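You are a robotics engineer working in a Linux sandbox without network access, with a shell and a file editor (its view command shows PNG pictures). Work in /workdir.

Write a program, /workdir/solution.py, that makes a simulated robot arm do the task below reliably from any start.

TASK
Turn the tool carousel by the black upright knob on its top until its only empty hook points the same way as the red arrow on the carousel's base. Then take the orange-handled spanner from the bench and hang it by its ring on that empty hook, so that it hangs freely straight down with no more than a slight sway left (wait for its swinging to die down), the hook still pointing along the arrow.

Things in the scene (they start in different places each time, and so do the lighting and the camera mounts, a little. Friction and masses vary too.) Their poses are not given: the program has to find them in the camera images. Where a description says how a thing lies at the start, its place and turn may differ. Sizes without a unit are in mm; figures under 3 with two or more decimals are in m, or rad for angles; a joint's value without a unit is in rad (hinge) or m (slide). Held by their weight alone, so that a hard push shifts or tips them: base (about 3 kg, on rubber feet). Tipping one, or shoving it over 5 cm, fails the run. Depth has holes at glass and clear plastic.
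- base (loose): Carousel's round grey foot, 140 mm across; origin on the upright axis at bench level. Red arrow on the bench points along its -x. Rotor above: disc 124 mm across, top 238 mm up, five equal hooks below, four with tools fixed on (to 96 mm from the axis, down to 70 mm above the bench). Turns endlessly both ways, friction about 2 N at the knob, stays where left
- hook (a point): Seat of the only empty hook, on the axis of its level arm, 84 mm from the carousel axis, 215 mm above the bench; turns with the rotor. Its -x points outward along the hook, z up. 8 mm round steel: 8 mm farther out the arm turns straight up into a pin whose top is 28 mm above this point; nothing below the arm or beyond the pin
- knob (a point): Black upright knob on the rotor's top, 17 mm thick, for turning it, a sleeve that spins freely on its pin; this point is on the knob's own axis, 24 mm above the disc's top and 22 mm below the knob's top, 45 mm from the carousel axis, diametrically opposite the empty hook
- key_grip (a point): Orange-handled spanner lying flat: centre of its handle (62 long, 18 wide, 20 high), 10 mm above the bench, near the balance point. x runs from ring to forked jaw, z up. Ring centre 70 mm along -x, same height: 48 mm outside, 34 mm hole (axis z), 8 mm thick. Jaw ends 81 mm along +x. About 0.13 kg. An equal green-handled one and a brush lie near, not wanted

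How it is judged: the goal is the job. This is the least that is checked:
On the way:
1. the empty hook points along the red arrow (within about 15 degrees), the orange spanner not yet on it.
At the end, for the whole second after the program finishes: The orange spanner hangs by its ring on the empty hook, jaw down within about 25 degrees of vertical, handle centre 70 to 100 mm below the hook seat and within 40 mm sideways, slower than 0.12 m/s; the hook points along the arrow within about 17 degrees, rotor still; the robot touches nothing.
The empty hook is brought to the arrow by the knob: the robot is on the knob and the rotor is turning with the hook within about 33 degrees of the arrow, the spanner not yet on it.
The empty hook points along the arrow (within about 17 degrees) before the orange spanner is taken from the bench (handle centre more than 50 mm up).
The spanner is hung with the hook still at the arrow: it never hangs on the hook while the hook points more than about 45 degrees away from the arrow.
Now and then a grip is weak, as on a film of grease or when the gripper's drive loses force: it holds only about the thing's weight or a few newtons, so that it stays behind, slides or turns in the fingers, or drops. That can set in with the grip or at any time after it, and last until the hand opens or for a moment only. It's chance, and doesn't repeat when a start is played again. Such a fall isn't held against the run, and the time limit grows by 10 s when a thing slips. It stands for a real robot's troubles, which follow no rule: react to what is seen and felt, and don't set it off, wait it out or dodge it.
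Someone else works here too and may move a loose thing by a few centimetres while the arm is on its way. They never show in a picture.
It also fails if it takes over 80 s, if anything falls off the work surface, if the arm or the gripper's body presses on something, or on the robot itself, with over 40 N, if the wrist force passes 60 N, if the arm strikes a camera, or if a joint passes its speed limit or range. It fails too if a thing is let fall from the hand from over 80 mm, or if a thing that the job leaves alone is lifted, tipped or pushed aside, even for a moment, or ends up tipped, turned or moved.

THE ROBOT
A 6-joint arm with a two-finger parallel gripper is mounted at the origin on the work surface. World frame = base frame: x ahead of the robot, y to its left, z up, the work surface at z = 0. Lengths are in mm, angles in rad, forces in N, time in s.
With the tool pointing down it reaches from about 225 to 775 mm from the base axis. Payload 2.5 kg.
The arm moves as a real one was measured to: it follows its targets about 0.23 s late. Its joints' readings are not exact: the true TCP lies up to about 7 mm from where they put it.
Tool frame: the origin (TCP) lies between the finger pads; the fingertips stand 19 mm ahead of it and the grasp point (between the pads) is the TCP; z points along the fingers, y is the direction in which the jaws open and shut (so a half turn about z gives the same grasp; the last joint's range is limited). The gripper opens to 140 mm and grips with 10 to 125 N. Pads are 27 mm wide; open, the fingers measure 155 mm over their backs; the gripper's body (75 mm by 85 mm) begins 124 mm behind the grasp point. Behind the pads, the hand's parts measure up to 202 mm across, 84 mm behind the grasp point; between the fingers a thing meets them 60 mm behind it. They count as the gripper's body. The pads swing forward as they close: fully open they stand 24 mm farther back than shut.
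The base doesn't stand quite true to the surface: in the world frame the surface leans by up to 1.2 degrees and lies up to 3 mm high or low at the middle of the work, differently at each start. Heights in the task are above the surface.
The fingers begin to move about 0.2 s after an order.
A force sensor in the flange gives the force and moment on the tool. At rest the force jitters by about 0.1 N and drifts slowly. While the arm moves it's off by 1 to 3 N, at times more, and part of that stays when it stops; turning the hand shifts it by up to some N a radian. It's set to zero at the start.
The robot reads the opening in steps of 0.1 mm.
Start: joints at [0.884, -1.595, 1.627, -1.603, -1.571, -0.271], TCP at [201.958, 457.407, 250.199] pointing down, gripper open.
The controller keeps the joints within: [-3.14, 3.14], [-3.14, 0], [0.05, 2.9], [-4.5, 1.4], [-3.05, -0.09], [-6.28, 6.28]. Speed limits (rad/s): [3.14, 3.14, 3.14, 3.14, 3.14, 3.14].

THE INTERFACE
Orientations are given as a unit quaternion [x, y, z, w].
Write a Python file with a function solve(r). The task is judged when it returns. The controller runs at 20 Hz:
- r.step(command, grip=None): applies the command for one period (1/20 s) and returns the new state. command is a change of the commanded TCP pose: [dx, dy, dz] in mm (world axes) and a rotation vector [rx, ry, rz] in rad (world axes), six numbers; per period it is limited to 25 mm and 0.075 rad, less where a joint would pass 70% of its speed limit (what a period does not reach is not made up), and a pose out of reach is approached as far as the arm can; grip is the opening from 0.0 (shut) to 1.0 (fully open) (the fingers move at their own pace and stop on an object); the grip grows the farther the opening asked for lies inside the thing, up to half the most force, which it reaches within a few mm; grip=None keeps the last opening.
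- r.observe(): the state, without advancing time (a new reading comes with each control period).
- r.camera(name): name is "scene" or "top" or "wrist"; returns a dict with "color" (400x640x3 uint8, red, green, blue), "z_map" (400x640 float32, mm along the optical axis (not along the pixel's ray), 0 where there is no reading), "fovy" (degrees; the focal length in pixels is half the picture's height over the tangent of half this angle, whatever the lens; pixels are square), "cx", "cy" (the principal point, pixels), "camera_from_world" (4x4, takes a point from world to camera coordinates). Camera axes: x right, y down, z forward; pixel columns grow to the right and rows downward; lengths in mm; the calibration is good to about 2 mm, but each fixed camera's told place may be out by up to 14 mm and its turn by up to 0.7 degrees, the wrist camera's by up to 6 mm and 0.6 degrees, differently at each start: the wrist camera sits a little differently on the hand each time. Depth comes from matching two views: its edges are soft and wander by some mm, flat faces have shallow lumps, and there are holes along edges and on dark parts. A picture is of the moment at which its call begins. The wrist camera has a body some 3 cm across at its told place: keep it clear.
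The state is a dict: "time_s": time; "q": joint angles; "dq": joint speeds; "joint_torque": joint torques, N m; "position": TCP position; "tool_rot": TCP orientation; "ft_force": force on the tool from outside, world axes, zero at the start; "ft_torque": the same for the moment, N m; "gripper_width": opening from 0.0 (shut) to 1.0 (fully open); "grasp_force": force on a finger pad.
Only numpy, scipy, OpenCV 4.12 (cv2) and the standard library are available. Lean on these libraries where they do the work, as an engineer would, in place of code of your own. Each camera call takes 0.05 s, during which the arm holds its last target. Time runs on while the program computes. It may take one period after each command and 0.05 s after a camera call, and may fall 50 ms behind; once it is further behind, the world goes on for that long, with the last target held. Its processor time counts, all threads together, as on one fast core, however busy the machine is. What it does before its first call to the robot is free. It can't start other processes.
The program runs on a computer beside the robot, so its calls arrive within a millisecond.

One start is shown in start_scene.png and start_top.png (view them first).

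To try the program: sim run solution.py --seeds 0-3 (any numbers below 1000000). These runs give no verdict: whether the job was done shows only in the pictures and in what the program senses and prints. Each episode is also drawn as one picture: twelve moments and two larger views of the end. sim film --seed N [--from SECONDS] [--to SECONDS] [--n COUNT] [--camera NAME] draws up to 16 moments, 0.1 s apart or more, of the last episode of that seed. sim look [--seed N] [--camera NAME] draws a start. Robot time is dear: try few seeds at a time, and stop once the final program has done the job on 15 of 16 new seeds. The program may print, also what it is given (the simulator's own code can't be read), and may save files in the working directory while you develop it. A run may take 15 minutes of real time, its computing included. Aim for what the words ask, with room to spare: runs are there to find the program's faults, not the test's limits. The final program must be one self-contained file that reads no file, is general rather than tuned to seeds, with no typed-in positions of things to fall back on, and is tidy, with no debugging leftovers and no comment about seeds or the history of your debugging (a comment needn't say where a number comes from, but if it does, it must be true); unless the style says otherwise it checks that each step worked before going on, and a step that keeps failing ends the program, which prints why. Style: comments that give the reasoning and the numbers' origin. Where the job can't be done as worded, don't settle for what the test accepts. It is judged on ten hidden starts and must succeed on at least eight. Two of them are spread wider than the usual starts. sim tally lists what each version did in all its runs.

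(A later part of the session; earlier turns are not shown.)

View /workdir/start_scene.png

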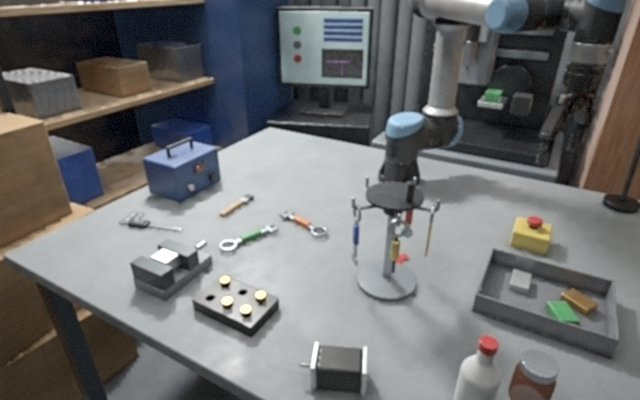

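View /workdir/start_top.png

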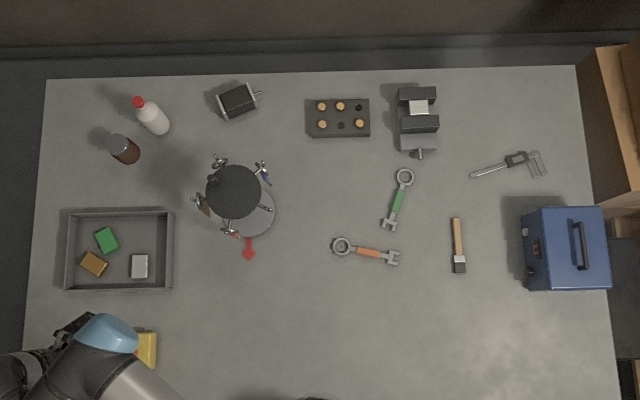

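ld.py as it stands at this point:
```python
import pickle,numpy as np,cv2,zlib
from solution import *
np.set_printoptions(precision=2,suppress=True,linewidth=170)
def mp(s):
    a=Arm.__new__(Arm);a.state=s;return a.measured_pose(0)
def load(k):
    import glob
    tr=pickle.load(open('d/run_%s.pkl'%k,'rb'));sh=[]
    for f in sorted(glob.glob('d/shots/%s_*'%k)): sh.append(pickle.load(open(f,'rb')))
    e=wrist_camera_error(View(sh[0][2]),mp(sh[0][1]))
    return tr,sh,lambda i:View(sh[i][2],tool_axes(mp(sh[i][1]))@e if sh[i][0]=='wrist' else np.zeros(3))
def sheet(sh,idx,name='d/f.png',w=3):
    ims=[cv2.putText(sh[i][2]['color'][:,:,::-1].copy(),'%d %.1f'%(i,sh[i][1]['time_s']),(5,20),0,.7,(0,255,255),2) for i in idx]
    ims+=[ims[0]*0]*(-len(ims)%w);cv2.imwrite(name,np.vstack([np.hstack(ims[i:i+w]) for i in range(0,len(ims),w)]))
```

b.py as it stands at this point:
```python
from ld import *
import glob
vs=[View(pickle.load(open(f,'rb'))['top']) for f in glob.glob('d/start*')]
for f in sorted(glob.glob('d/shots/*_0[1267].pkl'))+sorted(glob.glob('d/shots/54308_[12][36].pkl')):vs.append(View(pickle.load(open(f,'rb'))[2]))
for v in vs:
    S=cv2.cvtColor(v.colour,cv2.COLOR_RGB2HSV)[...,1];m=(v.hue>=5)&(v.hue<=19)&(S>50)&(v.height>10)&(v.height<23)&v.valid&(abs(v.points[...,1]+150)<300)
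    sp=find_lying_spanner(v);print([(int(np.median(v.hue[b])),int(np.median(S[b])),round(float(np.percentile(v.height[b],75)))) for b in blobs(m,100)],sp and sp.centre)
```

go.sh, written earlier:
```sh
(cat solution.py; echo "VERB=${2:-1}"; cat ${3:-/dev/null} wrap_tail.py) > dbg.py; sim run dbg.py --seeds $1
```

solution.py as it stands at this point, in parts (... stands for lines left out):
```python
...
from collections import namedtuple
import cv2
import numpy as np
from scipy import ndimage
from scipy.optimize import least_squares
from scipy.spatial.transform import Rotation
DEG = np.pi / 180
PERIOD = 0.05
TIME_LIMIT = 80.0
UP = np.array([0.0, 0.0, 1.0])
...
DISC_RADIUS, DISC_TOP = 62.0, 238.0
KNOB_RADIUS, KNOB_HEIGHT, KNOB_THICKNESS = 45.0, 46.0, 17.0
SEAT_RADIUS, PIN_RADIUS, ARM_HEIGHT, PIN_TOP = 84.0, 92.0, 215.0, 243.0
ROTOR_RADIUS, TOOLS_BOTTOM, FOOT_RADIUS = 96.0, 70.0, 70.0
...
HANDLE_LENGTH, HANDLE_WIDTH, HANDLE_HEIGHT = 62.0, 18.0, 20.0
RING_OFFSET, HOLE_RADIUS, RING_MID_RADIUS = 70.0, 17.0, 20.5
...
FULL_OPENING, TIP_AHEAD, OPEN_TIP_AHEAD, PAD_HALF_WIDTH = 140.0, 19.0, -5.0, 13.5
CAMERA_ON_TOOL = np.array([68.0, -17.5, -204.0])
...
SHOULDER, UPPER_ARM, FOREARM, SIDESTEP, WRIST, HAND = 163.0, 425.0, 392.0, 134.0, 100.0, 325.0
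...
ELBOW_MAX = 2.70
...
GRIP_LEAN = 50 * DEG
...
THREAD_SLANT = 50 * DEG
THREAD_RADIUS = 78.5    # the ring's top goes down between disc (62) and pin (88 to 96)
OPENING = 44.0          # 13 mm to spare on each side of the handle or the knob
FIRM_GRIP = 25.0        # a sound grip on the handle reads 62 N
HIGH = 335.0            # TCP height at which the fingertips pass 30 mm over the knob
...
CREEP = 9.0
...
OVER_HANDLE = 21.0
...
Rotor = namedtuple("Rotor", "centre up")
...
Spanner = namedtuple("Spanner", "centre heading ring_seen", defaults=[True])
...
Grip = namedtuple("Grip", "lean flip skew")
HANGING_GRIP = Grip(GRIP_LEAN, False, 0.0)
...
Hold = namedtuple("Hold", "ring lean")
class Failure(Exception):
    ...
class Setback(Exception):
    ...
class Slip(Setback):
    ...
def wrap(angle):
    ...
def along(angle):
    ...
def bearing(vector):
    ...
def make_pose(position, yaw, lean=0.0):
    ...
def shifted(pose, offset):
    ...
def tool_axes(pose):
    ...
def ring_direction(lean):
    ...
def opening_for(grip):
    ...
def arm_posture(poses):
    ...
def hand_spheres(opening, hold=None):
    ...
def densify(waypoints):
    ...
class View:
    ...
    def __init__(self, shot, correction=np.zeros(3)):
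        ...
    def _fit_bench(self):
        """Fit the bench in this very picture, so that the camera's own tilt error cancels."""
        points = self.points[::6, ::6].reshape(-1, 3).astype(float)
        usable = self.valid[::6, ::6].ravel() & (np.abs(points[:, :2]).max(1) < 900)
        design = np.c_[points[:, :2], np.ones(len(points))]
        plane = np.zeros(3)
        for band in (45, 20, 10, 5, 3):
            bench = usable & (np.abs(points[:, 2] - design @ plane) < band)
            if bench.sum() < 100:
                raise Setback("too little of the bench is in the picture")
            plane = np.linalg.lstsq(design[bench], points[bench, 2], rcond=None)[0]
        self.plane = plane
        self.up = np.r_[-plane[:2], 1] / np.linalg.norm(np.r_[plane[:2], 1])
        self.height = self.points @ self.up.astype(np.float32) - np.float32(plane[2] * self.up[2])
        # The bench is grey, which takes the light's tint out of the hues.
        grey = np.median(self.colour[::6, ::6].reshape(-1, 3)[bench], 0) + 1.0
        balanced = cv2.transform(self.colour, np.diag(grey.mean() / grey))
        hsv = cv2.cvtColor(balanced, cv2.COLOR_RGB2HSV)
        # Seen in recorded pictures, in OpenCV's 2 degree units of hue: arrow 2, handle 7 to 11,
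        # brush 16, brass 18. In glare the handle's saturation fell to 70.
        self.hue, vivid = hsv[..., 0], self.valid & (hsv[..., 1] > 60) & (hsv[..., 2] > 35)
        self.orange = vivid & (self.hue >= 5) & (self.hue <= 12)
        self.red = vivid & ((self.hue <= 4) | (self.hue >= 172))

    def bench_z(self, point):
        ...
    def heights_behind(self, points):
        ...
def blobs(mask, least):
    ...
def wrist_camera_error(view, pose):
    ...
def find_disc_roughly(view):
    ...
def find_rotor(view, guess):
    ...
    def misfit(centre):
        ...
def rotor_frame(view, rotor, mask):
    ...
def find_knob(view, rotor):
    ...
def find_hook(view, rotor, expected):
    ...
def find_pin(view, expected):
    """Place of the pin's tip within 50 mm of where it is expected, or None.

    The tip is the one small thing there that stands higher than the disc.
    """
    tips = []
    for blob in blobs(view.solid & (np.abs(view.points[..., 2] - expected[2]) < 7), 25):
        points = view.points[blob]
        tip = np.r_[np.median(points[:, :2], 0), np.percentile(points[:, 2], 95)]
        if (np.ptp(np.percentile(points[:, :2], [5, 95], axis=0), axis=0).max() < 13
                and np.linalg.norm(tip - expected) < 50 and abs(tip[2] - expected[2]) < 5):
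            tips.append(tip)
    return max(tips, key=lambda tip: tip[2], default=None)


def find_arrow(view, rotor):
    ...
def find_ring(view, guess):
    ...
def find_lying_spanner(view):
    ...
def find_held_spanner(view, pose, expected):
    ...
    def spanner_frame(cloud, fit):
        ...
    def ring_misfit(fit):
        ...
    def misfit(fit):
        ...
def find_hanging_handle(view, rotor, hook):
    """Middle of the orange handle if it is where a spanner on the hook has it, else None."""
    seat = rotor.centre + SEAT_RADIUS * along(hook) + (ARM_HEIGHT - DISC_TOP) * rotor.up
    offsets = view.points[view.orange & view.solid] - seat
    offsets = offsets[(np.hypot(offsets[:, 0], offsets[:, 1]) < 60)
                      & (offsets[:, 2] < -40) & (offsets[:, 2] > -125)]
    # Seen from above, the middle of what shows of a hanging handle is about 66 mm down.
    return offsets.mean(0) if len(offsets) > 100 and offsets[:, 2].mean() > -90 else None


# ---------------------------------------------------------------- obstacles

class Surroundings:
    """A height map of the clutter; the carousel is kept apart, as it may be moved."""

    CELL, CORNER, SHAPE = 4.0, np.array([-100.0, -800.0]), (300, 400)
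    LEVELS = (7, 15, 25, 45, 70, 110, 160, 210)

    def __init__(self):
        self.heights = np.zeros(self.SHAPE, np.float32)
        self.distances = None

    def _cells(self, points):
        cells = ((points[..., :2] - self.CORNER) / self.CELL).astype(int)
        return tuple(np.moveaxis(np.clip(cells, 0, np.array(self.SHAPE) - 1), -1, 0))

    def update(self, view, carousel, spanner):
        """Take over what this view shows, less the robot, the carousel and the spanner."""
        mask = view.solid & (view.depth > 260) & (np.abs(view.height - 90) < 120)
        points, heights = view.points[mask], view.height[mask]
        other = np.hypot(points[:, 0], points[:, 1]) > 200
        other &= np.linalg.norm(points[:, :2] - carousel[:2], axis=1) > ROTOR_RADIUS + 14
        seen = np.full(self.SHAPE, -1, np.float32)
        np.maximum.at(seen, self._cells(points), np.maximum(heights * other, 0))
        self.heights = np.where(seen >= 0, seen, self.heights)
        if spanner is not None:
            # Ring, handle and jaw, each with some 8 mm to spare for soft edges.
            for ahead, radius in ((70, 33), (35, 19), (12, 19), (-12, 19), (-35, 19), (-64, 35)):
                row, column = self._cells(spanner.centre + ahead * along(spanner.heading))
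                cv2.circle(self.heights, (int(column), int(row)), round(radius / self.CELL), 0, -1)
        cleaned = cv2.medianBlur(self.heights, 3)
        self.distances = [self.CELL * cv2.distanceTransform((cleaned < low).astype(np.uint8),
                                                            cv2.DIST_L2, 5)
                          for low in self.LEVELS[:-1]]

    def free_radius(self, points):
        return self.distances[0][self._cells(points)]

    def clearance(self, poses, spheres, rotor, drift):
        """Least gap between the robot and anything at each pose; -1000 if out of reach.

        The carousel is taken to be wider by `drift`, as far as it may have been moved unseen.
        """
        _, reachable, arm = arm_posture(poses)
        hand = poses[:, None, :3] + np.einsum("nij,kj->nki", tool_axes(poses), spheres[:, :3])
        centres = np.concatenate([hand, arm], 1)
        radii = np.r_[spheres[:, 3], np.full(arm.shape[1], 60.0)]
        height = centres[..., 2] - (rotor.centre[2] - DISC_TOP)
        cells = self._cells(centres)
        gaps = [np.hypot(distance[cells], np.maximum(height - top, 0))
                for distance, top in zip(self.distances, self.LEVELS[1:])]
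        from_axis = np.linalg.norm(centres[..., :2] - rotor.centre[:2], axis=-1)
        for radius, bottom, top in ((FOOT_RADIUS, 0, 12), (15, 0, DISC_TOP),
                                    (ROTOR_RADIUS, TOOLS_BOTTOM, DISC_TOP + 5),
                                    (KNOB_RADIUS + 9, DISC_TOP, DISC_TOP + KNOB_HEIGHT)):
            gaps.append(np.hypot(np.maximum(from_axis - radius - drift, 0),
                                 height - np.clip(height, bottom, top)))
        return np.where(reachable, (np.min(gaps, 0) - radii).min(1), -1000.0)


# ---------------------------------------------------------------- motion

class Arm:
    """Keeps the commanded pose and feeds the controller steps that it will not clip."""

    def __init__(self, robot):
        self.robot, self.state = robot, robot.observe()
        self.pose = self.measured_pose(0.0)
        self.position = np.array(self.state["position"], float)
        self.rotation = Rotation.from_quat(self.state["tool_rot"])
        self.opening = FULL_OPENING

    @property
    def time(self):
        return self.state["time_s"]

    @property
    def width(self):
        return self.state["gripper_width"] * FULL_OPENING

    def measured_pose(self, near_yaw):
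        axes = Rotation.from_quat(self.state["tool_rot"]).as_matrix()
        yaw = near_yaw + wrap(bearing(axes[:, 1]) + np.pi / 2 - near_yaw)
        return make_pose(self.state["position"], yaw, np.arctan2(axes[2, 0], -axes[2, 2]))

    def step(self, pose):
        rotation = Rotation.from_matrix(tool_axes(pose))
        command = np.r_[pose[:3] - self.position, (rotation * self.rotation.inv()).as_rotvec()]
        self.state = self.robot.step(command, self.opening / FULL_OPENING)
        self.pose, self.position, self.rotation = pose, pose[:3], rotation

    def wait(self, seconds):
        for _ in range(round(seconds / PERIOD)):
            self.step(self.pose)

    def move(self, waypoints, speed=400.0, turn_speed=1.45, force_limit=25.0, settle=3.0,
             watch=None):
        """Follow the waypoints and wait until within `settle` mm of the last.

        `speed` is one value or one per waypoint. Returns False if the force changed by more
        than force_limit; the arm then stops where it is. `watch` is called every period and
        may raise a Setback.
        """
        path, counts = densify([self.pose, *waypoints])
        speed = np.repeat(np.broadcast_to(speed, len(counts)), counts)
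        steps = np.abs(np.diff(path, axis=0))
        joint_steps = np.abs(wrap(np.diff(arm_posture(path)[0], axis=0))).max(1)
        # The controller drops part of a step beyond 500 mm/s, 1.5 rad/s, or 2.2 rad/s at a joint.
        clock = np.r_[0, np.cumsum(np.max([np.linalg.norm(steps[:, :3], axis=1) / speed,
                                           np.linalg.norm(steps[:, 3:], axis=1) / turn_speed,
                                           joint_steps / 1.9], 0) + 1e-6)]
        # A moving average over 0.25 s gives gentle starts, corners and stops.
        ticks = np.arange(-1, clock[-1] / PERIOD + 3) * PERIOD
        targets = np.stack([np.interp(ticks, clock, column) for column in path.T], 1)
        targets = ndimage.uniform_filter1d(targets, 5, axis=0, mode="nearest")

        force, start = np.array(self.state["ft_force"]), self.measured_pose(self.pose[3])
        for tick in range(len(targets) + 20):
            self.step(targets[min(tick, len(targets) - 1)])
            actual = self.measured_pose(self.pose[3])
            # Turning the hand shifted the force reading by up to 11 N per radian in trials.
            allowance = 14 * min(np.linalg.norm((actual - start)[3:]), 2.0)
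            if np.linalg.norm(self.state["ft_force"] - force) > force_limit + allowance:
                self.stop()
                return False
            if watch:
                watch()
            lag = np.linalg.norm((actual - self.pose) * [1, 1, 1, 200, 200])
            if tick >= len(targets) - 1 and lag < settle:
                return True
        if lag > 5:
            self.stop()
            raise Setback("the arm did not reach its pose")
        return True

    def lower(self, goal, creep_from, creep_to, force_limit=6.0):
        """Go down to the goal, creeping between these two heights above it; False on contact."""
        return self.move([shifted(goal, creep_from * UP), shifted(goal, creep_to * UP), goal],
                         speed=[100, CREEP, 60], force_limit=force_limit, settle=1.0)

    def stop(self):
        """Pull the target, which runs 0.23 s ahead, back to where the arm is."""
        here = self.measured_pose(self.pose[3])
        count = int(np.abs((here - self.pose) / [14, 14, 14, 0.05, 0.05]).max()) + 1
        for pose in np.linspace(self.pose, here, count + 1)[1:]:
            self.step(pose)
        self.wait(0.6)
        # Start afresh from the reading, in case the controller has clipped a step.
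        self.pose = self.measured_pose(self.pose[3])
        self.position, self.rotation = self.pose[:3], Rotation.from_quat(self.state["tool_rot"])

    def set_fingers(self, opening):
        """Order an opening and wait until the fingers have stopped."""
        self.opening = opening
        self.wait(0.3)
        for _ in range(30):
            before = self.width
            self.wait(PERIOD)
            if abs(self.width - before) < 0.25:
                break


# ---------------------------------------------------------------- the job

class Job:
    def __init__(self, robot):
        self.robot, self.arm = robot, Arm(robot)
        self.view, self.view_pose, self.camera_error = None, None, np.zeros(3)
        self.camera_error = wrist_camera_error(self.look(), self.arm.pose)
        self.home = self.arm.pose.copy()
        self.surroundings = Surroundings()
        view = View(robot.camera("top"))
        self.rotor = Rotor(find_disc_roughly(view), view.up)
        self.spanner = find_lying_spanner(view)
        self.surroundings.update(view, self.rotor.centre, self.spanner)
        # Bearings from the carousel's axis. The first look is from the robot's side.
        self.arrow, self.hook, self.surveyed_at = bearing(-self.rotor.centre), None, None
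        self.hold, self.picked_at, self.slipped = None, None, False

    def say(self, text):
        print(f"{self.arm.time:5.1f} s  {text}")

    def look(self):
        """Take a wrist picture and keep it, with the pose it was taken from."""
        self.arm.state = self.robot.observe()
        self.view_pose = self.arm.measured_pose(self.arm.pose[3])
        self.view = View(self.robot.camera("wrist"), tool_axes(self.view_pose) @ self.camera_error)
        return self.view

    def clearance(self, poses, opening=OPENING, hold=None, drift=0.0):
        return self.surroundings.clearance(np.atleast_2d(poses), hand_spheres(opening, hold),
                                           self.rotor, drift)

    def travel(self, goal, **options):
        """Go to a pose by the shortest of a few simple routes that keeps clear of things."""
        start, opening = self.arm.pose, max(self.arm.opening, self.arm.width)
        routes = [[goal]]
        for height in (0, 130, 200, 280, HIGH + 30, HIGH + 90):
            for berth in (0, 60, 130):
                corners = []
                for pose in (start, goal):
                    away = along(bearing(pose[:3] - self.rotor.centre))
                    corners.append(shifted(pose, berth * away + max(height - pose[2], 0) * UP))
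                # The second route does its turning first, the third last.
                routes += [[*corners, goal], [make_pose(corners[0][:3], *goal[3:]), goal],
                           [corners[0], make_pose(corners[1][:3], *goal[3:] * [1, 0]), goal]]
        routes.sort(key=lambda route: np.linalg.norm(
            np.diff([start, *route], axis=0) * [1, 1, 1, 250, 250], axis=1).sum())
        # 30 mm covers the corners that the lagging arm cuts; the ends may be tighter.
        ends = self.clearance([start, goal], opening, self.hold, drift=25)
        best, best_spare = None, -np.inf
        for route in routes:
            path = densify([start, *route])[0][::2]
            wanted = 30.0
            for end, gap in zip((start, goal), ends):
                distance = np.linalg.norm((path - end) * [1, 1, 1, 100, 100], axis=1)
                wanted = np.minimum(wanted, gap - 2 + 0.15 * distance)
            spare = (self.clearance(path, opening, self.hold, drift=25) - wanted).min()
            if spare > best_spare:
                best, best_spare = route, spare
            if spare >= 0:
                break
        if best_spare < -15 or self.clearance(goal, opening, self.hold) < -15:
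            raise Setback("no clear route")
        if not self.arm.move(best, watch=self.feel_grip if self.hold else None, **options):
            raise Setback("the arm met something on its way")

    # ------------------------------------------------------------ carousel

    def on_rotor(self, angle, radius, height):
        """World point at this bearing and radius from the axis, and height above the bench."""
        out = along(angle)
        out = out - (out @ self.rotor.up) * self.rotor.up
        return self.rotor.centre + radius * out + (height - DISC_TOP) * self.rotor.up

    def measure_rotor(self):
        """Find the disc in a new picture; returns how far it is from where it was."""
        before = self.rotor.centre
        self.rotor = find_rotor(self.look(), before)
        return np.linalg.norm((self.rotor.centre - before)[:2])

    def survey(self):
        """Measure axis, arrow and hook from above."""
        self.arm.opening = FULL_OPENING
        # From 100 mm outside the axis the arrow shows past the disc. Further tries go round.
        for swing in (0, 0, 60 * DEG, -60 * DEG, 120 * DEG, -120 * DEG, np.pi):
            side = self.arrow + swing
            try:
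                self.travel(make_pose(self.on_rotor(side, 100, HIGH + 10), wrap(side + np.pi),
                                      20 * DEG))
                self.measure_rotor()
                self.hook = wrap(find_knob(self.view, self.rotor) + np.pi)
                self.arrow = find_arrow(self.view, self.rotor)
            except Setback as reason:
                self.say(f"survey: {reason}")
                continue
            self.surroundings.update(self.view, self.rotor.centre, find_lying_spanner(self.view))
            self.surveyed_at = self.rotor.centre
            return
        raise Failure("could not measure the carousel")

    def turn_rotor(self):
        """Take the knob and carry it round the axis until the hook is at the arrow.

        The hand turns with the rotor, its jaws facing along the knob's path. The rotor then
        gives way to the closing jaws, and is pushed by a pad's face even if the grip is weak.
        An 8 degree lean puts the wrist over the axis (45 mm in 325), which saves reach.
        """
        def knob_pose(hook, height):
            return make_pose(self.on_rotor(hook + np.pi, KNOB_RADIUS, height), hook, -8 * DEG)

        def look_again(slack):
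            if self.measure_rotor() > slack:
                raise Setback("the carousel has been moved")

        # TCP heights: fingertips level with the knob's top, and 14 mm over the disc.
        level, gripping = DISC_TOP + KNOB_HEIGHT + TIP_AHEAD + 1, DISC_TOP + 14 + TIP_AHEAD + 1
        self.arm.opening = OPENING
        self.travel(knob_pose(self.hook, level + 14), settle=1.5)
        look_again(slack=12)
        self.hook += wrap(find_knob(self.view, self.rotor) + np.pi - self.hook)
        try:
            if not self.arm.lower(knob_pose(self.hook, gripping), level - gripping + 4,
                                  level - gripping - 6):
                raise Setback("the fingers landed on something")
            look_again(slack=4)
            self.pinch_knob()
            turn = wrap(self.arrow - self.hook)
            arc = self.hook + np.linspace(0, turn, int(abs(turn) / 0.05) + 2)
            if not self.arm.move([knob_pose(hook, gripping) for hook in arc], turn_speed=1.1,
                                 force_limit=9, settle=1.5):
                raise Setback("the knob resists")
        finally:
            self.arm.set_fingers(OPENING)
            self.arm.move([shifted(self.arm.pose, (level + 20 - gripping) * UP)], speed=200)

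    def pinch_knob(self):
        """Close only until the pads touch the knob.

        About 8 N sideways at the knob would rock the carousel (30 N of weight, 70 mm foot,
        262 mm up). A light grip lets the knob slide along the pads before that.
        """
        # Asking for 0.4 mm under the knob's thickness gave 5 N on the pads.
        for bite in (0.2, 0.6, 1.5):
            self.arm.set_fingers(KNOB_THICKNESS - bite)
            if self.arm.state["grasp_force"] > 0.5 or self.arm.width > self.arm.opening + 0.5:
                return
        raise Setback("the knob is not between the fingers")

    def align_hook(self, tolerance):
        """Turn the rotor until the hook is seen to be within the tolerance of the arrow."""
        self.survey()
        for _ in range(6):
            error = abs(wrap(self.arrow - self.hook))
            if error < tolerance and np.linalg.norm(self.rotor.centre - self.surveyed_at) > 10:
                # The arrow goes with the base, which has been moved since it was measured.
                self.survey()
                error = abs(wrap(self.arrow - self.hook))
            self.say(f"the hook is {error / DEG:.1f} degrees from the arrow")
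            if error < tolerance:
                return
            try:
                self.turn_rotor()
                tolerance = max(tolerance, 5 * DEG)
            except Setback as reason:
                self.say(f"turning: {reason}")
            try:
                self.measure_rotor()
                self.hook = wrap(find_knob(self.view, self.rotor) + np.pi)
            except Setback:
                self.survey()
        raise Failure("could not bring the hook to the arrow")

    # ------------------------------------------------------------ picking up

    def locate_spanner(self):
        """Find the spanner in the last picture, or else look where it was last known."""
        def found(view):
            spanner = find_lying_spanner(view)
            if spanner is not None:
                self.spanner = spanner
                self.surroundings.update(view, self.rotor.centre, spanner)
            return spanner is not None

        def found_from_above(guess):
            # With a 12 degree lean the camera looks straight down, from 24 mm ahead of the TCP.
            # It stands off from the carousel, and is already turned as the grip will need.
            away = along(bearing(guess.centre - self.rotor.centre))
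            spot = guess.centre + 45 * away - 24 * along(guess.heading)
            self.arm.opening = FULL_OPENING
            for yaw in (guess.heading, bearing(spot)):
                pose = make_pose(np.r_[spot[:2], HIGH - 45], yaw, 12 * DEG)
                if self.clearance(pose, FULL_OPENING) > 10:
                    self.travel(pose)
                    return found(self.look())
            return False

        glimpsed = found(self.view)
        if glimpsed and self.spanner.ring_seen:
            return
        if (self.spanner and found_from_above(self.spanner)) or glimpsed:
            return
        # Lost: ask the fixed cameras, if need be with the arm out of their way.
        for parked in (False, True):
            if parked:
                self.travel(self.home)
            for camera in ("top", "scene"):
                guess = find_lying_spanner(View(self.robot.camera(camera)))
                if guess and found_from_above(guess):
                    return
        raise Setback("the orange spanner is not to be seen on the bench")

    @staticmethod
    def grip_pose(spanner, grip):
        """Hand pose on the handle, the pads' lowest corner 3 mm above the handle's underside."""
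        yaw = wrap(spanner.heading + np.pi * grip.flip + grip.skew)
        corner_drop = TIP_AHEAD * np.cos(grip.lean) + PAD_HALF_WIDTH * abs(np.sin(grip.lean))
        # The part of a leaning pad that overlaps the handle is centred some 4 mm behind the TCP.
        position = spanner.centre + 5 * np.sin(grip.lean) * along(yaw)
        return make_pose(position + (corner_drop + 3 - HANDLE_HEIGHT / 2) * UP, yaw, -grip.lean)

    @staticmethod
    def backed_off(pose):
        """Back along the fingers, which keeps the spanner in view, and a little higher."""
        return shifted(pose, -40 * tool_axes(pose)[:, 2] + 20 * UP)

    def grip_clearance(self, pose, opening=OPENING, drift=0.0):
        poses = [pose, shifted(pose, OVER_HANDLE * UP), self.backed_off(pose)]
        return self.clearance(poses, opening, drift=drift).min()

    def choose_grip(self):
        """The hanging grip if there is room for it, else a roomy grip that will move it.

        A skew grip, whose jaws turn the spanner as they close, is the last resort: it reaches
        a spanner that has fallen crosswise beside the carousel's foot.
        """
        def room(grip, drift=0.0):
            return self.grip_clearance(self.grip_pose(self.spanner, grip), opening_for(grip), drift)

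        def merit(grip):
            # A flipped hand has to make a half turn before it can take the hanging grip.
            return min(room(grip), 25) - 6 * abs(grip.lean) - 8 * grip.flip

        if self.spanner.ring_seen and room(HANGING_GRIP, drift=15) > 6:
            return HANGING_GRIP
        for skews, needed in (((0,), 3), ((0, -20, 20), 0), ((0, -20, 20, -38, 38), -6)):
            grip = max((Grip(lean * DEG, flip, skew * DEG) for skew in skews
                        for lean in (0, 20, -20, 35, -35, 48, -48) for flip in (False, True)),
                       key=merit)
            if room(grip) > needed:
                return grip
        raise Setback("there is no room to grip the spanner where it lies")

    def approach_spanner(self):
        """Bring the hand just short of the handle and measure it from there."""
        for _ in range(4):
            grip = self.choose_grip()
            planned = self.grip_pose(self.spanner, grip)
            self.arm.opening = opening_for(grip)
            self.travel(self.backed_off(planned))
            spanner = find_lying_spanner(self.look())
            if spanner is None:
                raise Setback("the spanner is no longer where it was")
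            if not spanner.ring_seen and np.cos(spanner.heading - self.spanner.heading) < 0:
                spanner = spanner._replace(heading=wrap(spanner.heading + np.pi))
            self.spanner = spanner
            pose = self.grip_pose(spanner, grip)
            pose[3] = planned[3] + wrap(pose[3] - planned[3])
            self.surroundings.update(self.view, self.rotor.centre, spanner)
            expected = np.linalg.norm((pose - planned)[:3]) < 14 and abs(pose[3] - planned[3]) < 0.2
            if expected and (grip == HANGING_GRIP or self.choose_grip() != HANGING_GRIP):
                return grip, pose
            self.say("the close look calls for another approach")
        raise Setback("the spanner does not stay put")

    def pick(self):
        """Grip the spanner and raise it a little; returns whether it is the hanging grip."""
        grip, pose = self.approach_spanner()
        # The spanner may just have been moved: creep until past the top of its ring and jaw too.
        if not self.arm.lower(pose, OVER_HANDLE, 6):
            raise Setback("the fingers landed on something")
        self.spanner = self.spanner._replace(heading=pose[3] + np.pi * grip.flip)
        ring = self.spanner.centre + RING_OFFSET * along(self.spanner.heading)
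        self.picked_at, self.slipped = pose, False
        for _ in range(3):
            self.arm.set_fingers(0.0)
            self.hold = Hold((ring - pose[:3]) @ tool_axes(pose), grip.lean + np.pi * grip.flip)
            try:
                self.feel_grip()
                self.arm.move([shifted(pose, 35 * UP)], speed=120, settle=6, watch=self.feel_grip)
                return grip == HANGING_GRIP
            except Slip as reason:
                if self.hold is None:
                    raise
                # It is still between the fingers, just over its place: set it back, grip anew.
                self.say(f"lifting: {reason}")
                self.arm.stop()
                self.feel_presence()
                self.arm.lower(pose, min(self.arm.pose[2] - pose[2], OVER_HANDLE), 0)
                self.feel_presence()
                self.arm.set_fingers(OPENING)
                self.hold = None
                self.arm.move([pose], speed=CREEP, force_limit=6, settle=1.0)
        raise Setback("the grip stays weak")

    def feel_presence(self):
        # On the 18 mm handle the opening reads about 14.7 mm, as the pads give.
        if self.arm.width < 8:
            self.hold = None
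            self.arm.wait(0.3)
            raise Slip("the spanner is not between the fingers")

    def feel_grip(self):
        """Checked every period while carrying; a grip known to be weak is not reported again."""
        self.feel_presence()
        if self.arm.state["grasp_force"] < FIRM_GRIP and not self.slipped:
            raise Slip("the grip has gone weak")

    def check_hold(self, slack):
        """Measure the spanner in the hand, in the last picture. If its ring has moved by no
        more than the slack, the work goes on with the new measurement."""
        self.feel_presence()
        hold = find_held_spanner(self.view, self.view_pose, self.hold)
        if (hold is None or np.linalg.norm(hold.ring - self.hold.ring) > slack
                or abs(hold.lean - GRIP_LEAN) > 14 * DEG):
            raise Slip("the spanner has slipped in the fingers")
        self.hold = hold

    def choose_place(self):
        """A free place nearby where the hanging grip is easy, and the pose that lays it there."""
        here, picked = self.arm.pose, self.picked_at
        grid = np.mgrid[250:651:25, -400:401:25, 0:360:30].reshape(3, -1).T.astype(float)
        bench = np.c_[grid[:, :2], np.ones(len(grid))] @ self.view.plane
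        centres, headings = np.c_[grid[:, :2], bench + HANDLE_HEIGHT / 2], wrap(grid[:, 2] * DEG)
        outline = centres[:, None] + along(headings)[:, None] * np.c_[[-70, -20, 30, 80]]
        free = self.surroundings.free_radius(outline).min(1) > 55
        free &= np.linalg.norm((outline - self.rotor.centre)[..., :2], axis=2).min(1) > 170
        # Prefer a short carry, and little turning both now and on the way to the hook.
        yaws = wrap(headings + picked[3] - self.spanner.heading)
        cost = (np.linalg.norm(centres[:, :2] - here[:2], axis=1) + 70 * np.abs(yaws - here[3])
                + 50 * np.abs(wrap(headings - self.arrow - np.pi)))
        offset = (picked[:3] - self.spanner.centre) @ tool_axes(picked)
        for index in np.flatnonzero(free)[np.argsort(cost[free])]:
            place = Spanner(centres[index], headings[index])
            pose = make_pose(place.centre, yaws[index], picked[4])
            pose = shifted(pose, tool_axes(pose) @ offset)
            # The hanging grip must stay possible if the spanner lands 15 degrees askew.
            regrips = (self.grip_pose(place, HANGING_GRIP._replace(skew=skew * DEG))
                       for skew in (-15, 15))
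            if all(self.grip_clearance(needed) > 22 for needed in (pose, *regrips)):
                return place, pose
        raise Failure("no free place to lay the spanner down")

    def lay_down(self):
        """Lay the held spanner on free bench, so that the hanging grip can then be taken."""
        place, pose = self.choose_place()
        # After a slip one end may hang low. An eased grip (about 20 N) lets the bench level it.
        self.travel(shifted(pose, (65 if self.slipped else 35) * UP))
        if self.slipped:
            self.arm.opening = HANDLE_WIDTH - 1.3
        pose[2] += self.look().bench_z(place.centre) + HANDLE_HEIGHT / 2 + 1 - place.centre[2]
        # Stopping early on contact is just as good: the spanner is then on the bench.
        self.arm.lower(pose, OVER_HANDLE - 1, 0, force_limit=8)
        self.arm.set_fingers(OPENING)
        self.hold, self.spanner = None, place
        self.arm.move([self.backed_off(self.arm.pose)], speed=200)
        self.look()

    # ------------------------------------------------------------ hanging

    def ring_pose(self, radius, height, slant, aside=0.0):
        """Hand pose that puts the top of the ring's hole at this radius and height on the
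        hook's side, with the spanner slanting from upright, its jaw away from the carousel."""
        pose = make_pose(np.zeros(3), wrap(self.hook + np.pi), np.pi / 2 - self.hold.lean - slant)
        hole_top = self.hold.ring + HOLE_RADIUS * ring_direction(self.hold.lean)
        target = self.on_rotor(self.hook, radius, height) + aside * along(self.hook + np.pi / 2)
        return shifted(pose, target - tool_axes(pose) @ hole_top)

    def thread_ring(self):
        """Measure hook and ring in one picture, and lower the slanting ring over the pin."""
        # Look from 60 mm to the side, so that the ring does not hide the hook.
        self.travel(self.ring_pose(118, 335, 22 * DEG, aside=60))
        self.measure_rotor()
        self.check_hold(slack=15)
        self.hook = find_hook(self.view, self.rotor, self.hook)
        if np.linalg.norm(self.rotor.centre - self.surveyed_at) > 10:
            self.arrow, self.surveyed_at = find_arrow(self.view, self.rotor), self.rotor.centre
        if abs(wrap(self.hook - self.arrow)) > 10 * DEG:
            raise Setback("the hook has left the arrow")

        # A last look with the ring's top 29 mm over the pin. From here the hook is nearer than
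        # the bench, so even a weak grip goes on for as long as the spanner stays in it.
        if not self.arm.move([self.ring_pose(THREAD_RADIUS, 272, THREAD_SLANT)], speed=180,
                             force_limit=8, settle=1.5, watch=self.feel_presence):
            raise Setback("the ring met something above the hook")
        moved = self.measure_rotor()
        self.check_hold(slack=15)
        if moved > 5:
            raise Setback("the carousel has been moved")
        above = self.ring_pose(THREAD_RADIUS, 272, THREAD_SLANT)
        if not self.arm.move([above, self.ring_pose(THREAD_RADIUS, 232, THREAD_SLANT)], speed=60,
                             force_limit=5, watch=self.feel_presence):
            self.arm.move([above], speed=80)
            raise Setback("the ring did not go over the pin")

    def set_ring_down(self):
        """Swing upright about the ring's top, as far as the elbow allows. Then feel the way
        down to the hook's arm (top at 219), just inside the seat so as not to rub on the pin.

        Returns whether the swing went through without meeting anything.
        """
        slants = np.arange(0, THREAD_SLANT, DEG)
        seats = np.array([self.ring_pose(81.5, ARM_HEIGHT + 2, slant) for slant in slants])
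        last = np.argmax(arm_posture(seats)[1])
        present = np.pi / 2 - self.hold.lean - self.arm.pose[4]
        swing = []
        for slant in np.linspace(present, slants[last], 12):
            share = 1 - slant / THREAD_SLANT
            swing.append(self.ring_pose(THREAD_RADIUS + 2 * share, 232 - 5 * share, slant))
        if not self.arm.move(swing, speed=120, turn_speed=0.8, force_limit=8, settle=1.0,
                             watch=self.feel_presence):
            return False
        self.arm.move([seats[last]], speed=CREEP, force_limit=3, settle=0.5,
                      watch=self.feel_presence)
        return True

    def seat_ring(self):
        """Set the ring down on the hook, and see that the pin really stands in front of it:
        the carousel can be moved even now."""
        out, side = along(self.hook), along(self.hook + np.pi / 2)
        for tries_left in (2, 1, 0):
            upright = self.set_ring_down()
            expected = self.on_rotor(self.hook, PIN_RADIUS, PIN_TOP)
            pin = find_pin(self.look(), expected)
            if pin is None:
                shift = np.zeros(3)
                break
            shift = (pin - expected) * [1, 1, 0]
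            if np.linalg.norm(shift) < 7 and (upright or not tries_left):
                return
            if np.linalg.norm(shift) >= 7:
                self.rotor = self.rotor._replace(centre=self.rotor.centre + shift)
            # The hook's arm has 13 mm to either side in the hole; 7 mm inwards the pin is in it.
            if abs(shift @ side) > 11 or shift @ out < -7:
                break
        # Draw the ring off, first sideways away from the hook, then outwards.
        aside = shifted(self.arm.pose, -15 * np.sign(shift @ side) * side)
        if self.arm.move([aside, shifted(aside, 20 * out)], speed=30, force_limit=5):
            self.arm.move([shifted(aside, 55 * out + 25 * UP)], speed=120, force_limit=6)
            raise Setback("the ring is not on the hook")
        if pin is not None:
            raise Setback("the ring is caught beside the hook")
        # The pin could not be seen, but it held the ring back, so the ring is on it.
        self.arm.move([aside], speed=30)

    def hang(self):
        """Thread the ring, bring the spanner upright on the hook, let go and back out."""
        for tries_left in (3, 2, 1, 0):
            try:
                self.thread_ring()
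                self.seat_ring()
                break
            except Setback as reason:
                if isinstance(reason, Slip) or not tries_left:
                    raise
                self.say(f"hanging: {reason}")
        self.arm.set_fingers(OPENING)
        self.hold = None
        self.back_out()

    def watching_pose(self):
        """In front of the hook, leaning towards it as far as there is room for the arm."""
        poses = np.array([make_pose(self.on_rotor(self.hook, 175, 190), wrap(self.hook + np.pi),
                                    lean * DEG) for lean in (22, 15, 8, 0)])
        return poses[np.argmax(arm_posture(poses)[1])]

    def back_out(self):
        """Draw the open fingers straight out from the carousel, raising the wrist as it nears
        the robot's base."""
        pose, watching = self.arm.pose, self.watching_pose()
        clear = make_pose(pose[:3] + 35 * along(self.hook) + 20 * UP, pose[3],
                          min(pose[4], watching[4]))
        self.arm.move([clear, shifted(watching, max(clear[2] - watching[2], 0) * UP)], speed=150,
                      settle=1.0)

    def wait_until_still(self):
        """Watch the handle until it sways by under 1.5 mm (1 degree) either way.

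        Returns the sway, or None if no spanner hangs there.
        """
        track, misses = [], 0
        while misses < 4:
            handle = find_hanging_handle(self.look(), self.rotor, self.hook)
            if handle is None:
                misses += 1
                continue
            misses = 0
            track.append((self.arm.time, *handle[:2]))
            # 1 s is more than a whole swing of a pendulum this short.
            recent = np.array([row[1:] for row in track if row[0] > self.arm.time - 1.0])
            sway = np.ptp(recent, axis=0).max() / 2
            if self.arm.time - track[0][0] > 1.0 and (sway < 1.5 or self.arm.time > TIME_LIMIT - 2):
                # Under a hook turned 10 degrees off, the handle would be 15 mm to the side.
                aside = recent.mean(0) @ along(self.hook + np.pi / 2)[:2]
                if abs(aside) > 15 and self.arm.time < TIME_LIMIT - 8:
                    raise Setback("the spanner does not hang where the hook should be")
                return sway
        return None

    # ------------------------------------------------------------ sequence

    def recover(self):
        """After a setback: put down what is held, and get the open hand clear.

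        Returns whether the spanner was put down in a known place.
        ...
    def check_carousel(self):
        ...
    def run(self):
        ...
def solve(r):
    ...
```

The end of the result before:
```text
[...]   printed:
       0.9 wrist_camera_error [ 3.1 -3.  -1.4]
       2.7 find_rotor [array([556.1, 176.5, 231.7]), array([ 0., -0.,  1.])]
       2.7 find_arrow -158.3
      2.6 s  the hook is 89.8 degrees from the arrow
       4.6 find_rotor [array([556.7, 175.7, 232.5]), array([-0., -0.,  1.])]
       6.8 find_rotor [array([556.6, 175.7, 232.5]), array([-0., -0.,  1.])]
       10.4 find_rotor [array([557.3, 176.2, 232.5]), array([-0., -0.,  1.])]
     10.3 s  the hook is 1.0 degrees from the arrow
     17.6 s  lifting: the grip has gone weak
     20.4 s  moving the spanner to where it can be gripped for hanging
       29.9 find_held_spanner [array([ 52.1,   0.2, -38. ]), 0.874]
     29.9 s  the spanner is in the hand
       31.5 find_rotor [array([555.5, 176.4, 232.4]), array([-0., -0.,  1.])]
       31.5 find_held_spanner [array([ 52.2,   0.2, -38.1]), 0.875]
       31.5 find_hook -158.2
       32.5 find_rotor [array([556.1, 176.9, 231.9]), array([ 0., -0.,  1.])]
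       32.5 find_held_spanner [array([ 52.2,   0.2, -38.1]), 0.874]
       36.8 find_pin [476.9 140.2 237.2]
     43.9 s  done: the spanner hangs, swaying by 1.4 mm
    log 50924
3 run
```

```bash
cd /workdir; sim film --seed 103 --from 32.4 --to 39 --n 16 --camera wrist;  cp $(ls -t pics/part*103* | head -1) d/p.png; cat > b.py <<'E'
from ld import *
tr,sh,V=load('50924')
for s,c,g in tr:
    if 32.4<s['time_s']<37.5 and round(s['time_s']*20)%4==0:print('%.2f'%s['time_s'],mp(s),s['ft_force'])
for k in('50924','55158','54530'):
    tr,sh,V=load(k);v=V(len(sh)-1);a=v.points[v.red&(v.height<12)];h=v.points[v.orange&v.solid&(v.height>90)&(v.height<175)];print(len(a),np.median(a,0),h.mean(0),v.up)
E
python3 b.py
```

View /workdir/d/p.png

```text
picture: /workdir/pics/part_3_103.png
32.60 [416.35 120.7  226.75   0.38  -0.17] [-1.27 -2.54 -1.9 ]
32.80 [416.55 121.08 225.37   0.38  -0.18] [-1.26 -1.79 -2.08]
33.00 [416.98 121.45 218.26   0.38  -0.18] [-0.91 -2.2  -1.32]
33.20 [417.18 121.5  207.4    0.38  -0.18] [-1.4  -2.56 -0.8 ]
33.40 [417.4  121.6  196.08   0.38  -0.18] [ 0.48 -2.49  0.22]
33.60 [417.11 121.7  188.82   0.38  -0.18] [ 0.19 -1.83 -1.48]
33.80 [417.56 121.85 186.17   0.38  -0.17] [-0.33 -1.91 -1.19]
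34.00 [420.87 123.17 179.73   0.38  -0.09] [-0.15 -2.05 -1.22]
34.20 [427.37 125.77 169.71   0.38   0.05] [-0.26 -0.99 -0.82]
34.40 [435.94 129.1  159.99   0.38   0.21] [ 0.76 -0.3  -0.64]
34.60 [445.92 132.9  151.68   0.38   0.37] [ 2.13 -0.13 -0.29]
34.80 [456.86 136.98 145.06   0.38   0.53] [ 2.3  -0.94  0.13]
35.00 [464.48 140.12 141.64   0.38   0.65] [ 5.12  0.05 -0.63]
35.20 [466.43 141.23 141.17   0.38   0.69] [ 7.99 -0.47 -2.41]
35.40 [466.8  141.51 141.21   0.38   0.7 ] [ 7.76 -0.59 -2.04]
35.60 [466.95 141.56 141.03   0.38   0.7 ] [ 7.11 -0.09 -0.15]
35.80 [466.88 141.68 139.87   0.38   0.7 ] [6.89 0.81 0.29]
36.00 [466.71 141.63 138.18   0.38   0.7 ] [7.98 1.18 0.28]
36.20 [466.7  141.61 137.2    0.38   0.7 ] [7.57 0.72 0.02]
36.40 [466.64 141.69 137.43   0.38   0.7 ] [ 7.89  0.72 -2.56]
36.60 [466.67 141.74 137.62   0.38   0.7 ] [ 7.78  0.93 -2.91]
36.80 [466.68 141.75 137.64   0.38   0.7 ] [ 7.56  0.84 -2.82]
37.00 [466.62 141.71 137.6    0.38   0.7 ] [-1.83 -2.15 -0.07]
37.20 [466.56 141.69 137.58   0.38   0.7 ] [-1.87 -2.1   0.29]
37.40 [465.32 141.19 137.91   0.38   0.69] [-1.69 -1.19 -0.73]
1129 [471.92 128.11  -2.58] [484.13 145.37 142.49] [-0.   -0.01  1.  ]
1118 [425.9   44.92  -0.84] [443.77  46.2  143.57] [ 0.01 -0.01  1.  ]
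1195 [503.7  244.84   1.36] [525.62 244.12 146.98] [0.02 0.   1.  ]
```

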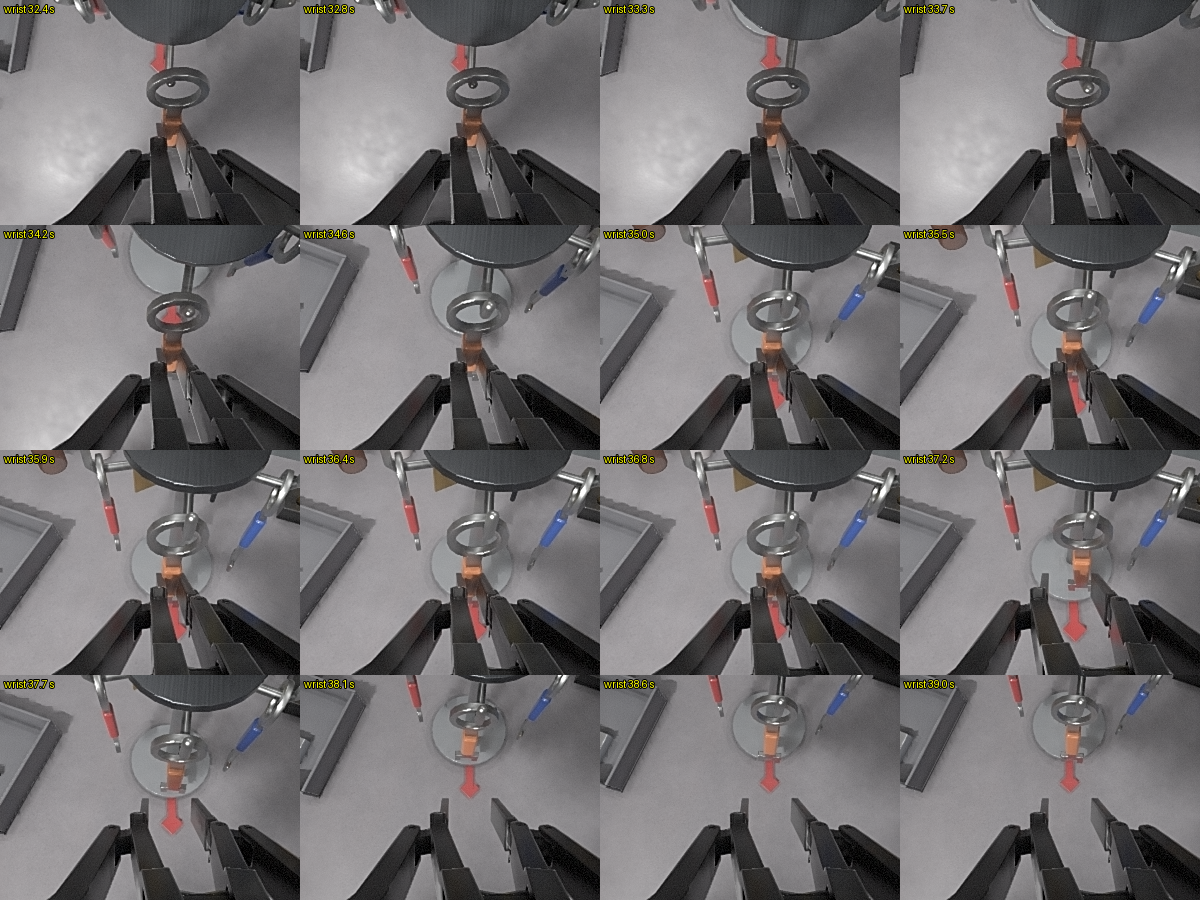

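```bash
cd /workdir; python3 - <<'E'
s=open('solution.py').read()
def rep(a,b):
    global s
    assert s.count(a)==1,(s.count(a),a); s=s.replace(a,b)
def between(a,b,new):
    global s
    i=s.index(a);j=s.index(b,i);s=s[:i]+new+s[j:]
rep('''        if (np.ptp(np.percentile(points''','''        # Only the near side of the 8 mm pin shows; its axis is some 3 mm behind that.
        tip += 3 * along(bearing(tip - view.eye))
        if (np.ptp(np.percentile(points''')
between("        if not self.arm.move([above, self.ring_pose","    def set_ring_down",'''        rotor = self.rotor
        try:
            if not self.arm.move([above, self.ring_pose(THREAD_RADIUS, 232, THREAD_SLANT)],
                                 speed=60, force_limit=5, watch=self.feel_presence):
                raise Setback("the ring did not go over the pin")
            if self.measure_rotor() > 4:
                raise Setback("the carousel has been moved")
        except Setback:
            if self.hold is not None:
                self.arm.move([above], speed=80)
            raise
        # The picture from above showed more of the rim than this last one.
        self.rotor = rotor

''')
between("            if np.linalg.norm(shift) < 7 and","        # Draw the ring off",'''            in_place = np.linalg.norm(shift) < 5
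            if in_place and (upright or not tries_left):
                return
            if not in_place:
                self.rotor = self.rotor._replace(centre=self.rotor.centre + shift)
            # The arm has 13 mm to either side in the hole, and 10.5 mm inwards the pin is level
            # with the ring. Short of that the ring is on the hook and can follow it.
            if abs(shift @ side) > 11 or shift @ out < -10.5:
                break
''')
between("                # Under a hook turned 10","                return sway",'''                self.check_over_arrow()
''')
rep('''    # ------------------------------------------------------------ sequence
''','''    def check_over_arrow(self):
        """The hanging handle must be over the arrow; one picture shows both."""
        _, heights = handle = rotor_frame(self.view, self.rotor, self.view.orange & self.view.solid)
        handle = handle[0][(heights > -150) & (heights < -60)]
        arrow, _ = rotor_frame(self.view, self.rotor, self.view.red & (self.view.height < 12))
        arrow = arrow[np.linalg.norm(arrow, axis=1) < 170]
        if len(arrow) < 60 or self.arm.time > TIME_LIMIT - 15:
            return
        aside = (np.median(handle, 0) - np.median(arrow, 0)) @ along(self.arrow + np.pi / 2)[:2]
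        if abs(aside) > SEAT_RADIUS * np.sin(11 * DEG):
            raise Setback("the hook has been turned off the arrow")

    # ------------------------------------------------------------ sequence
''')
between("    def check_over_arrow","    # ------------------------------------------------------------ sequence",'''    def check_over_arrow(self, handle):
        """The handle (given from the hook's seat) must hang over the arrow in the last picture.

        The check is left out if the arrow is hidden or there is no time to turn the rotor.
        """
        arrow, _ = rotor_frame(self.view, self.rotor, self.view.red & (self.view.height < 12))
        arrow = arrow[np.linalg.norm(arrow, axis=1) < 170]
        if len(arrow) < 60 or self.arm.time > TIME_LIMIT - 15:
            return
        handle = handle + SEAT_RADIUS * along(self.hook)[:2]
        aside = (handle - np.median(arrow, 0)) @ along(self.arrow + np.pi / 2)[:2]
        if abs(aside) > SEAT_RADIUS * np.sin(11 * DEG):
            raise Setback("the hook has been turned off the arrow")

''')
rep("self.check_over_arrow()","self.check_over_arrow(recent.mean(0))")
rep('''    """Middle of the orange handle if it is where a spanner on the hook has it, else None."""''','''    """Middle of the orange handle, from the hook's seat, if it hangs below it; else None."""''')
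rep('''arrow 2, handle 7 to 11,
        # brush 16, brass 18.''','''arrow 2, handle 6 to 10,
        # brush 14 to 18, brass 18.''')
open('solution.py','w').write(s)
E
awk 'length>100' solution.py; rm d/shots/*; bash go.sh 103,105 1 | grep -v "find_lying\|find_knob\|drawn" | awk '$1>28 || !/find/'
```

```text
seed 103: ran (43.03 s, 0.78 s of it while the program computed)
  peaks (forces smoothed over 0.04 s; joint_speed as a share of its limit): {'wrist_N': 8.11, 'joint_speed': 0.46}; upsets: ['base was moved 18 mm at 30.0 s']
  printed:
       0.5 wrist_camera_error [ 3.1 -3.  -1.4]
      2.1 s  the hook is 89.5 degrees from the arrow
      9.8 s  the hook is 1.2 degrees from the arrow
     17.4 s  moving the spanner to where it can be gripped for hanging
     27.0 s  the spanner is in the hand
       28.5 find_rotor [array([555.4, 176.3, 232.4]), array([ 0., -0.,  1.])]
       28.5 find_held_spanner [array([ 52.3,   0.3, -38.1]), 0.876]
       28.5 find_hook -158.6
       29.6 find_rotor [array([556.1, 176.9, 231.9]), array([ 0., -0.,  1.])]
       29.6 find_held_spanner [array([ 52.4,   0.4, -38.2]), 0.874]
       30.7 find_rotor [array([568.7, 164.1, 231.8]), array([ 0., -0.,  1.])]
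     31.6 s  hanging: the carousel has been moved
       32.5 find_rotor [array([568.1, 163.7, 232.5]), array([ 0., -0.,  1.])]
       32.5 find_held_spanner [array([ 52.4,   0.4, -38.1]), 0.876]
       32.5 find_hook -165.2
       32.5 find_arrow -159.0
       33.7 find_rotor [array([568.9, 164.2, 231.9]), array([ 0., -0.,  1.])]
       33.7 find_held_spanner [array([ 52.4,   0.4, -38.1]), 0.876]
       34.8 find_rotor [array([568.9, 164. , 231.9]), array([ 0., -0.,  1.])]
       38.5 find_pin [480.  142.  237.1]
     41.3 s  done: the spanner hangs, swaying by 0.5 mm
    log 50924
seed 105: ran (51.42 s, 0.72 s of it while the program computed)
  peaks (forces smoothed over 0.04 s; joint_speed as a share of its limit): {'wrist_N': 8.52, 'joint_speed': 0.6}; upsets: ['base was moved 29 mm at 35.1 s']
  printed:
       0.6 wrist_camera_error [-0.8 -5.6  0.1]
      2.2 s  the hook is 153.4 degrees from the arrow
     10.3 s  the hook is 2.1 degrees from the arrow
     18.7 s  moving the spanner to where it can be gripped for hanging
     27.8 s  lifting: the grip has gone weak
       30.6 find_held_spanner [array([ 52.7,  -0.7, -37.4]), 0.861]
     30.6 s  the spanner is in the hand
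       32.3 find_rotor [array([587.9, 246.1, 234.8]), array([0., 0., 1.])]
       32.3 find_held_spanner [array([ 52.8,  -0.5, -37.4]), 0.863]
       32.3 find_hook -164.9
       33.4 find_rotor [array([589.4, 246.3, 235.4]), array([ 0., -0.,  1.])]
       33.4 find_held_spanner [array([ 52.8,  -0.6, -37.3]), 0.861]
       34.5 find_rotor [array([589.2, 245.9, 235.5]), array([ 0., -0.,  1.])]
       37.7 find_pin [502.2 252.3 240.9]
     40.0 s  hanging: the ring is not on the hook
       41.2 find_rotor [array([590. , 275.2, 234.4]), array([0., 0., 1.])]
       41.2 find_held_spanner [array([ 52.8,  -0.5, -37.4]), 0.864]
       41.2 find_hook -165.0
       41.2 find_arrow -169.0
       42.3 find_rotor [array([591.6, 275.4, 235.3]), array([ 0., -0.,  1.])]
       42.3 find_held_spanner [array([ 52.8,  -0.6, -37.4]), 0.861]
       43.5 find_rotor [array([591.5, 275. , 235.4]), array([ 0., -0.,  1.])]
       47.2 find_pin [502.6 252.2 241. ]
     50.0 s  done: the spanner hangs, swaying by 0.2 mm
    log 54530
2 run
```

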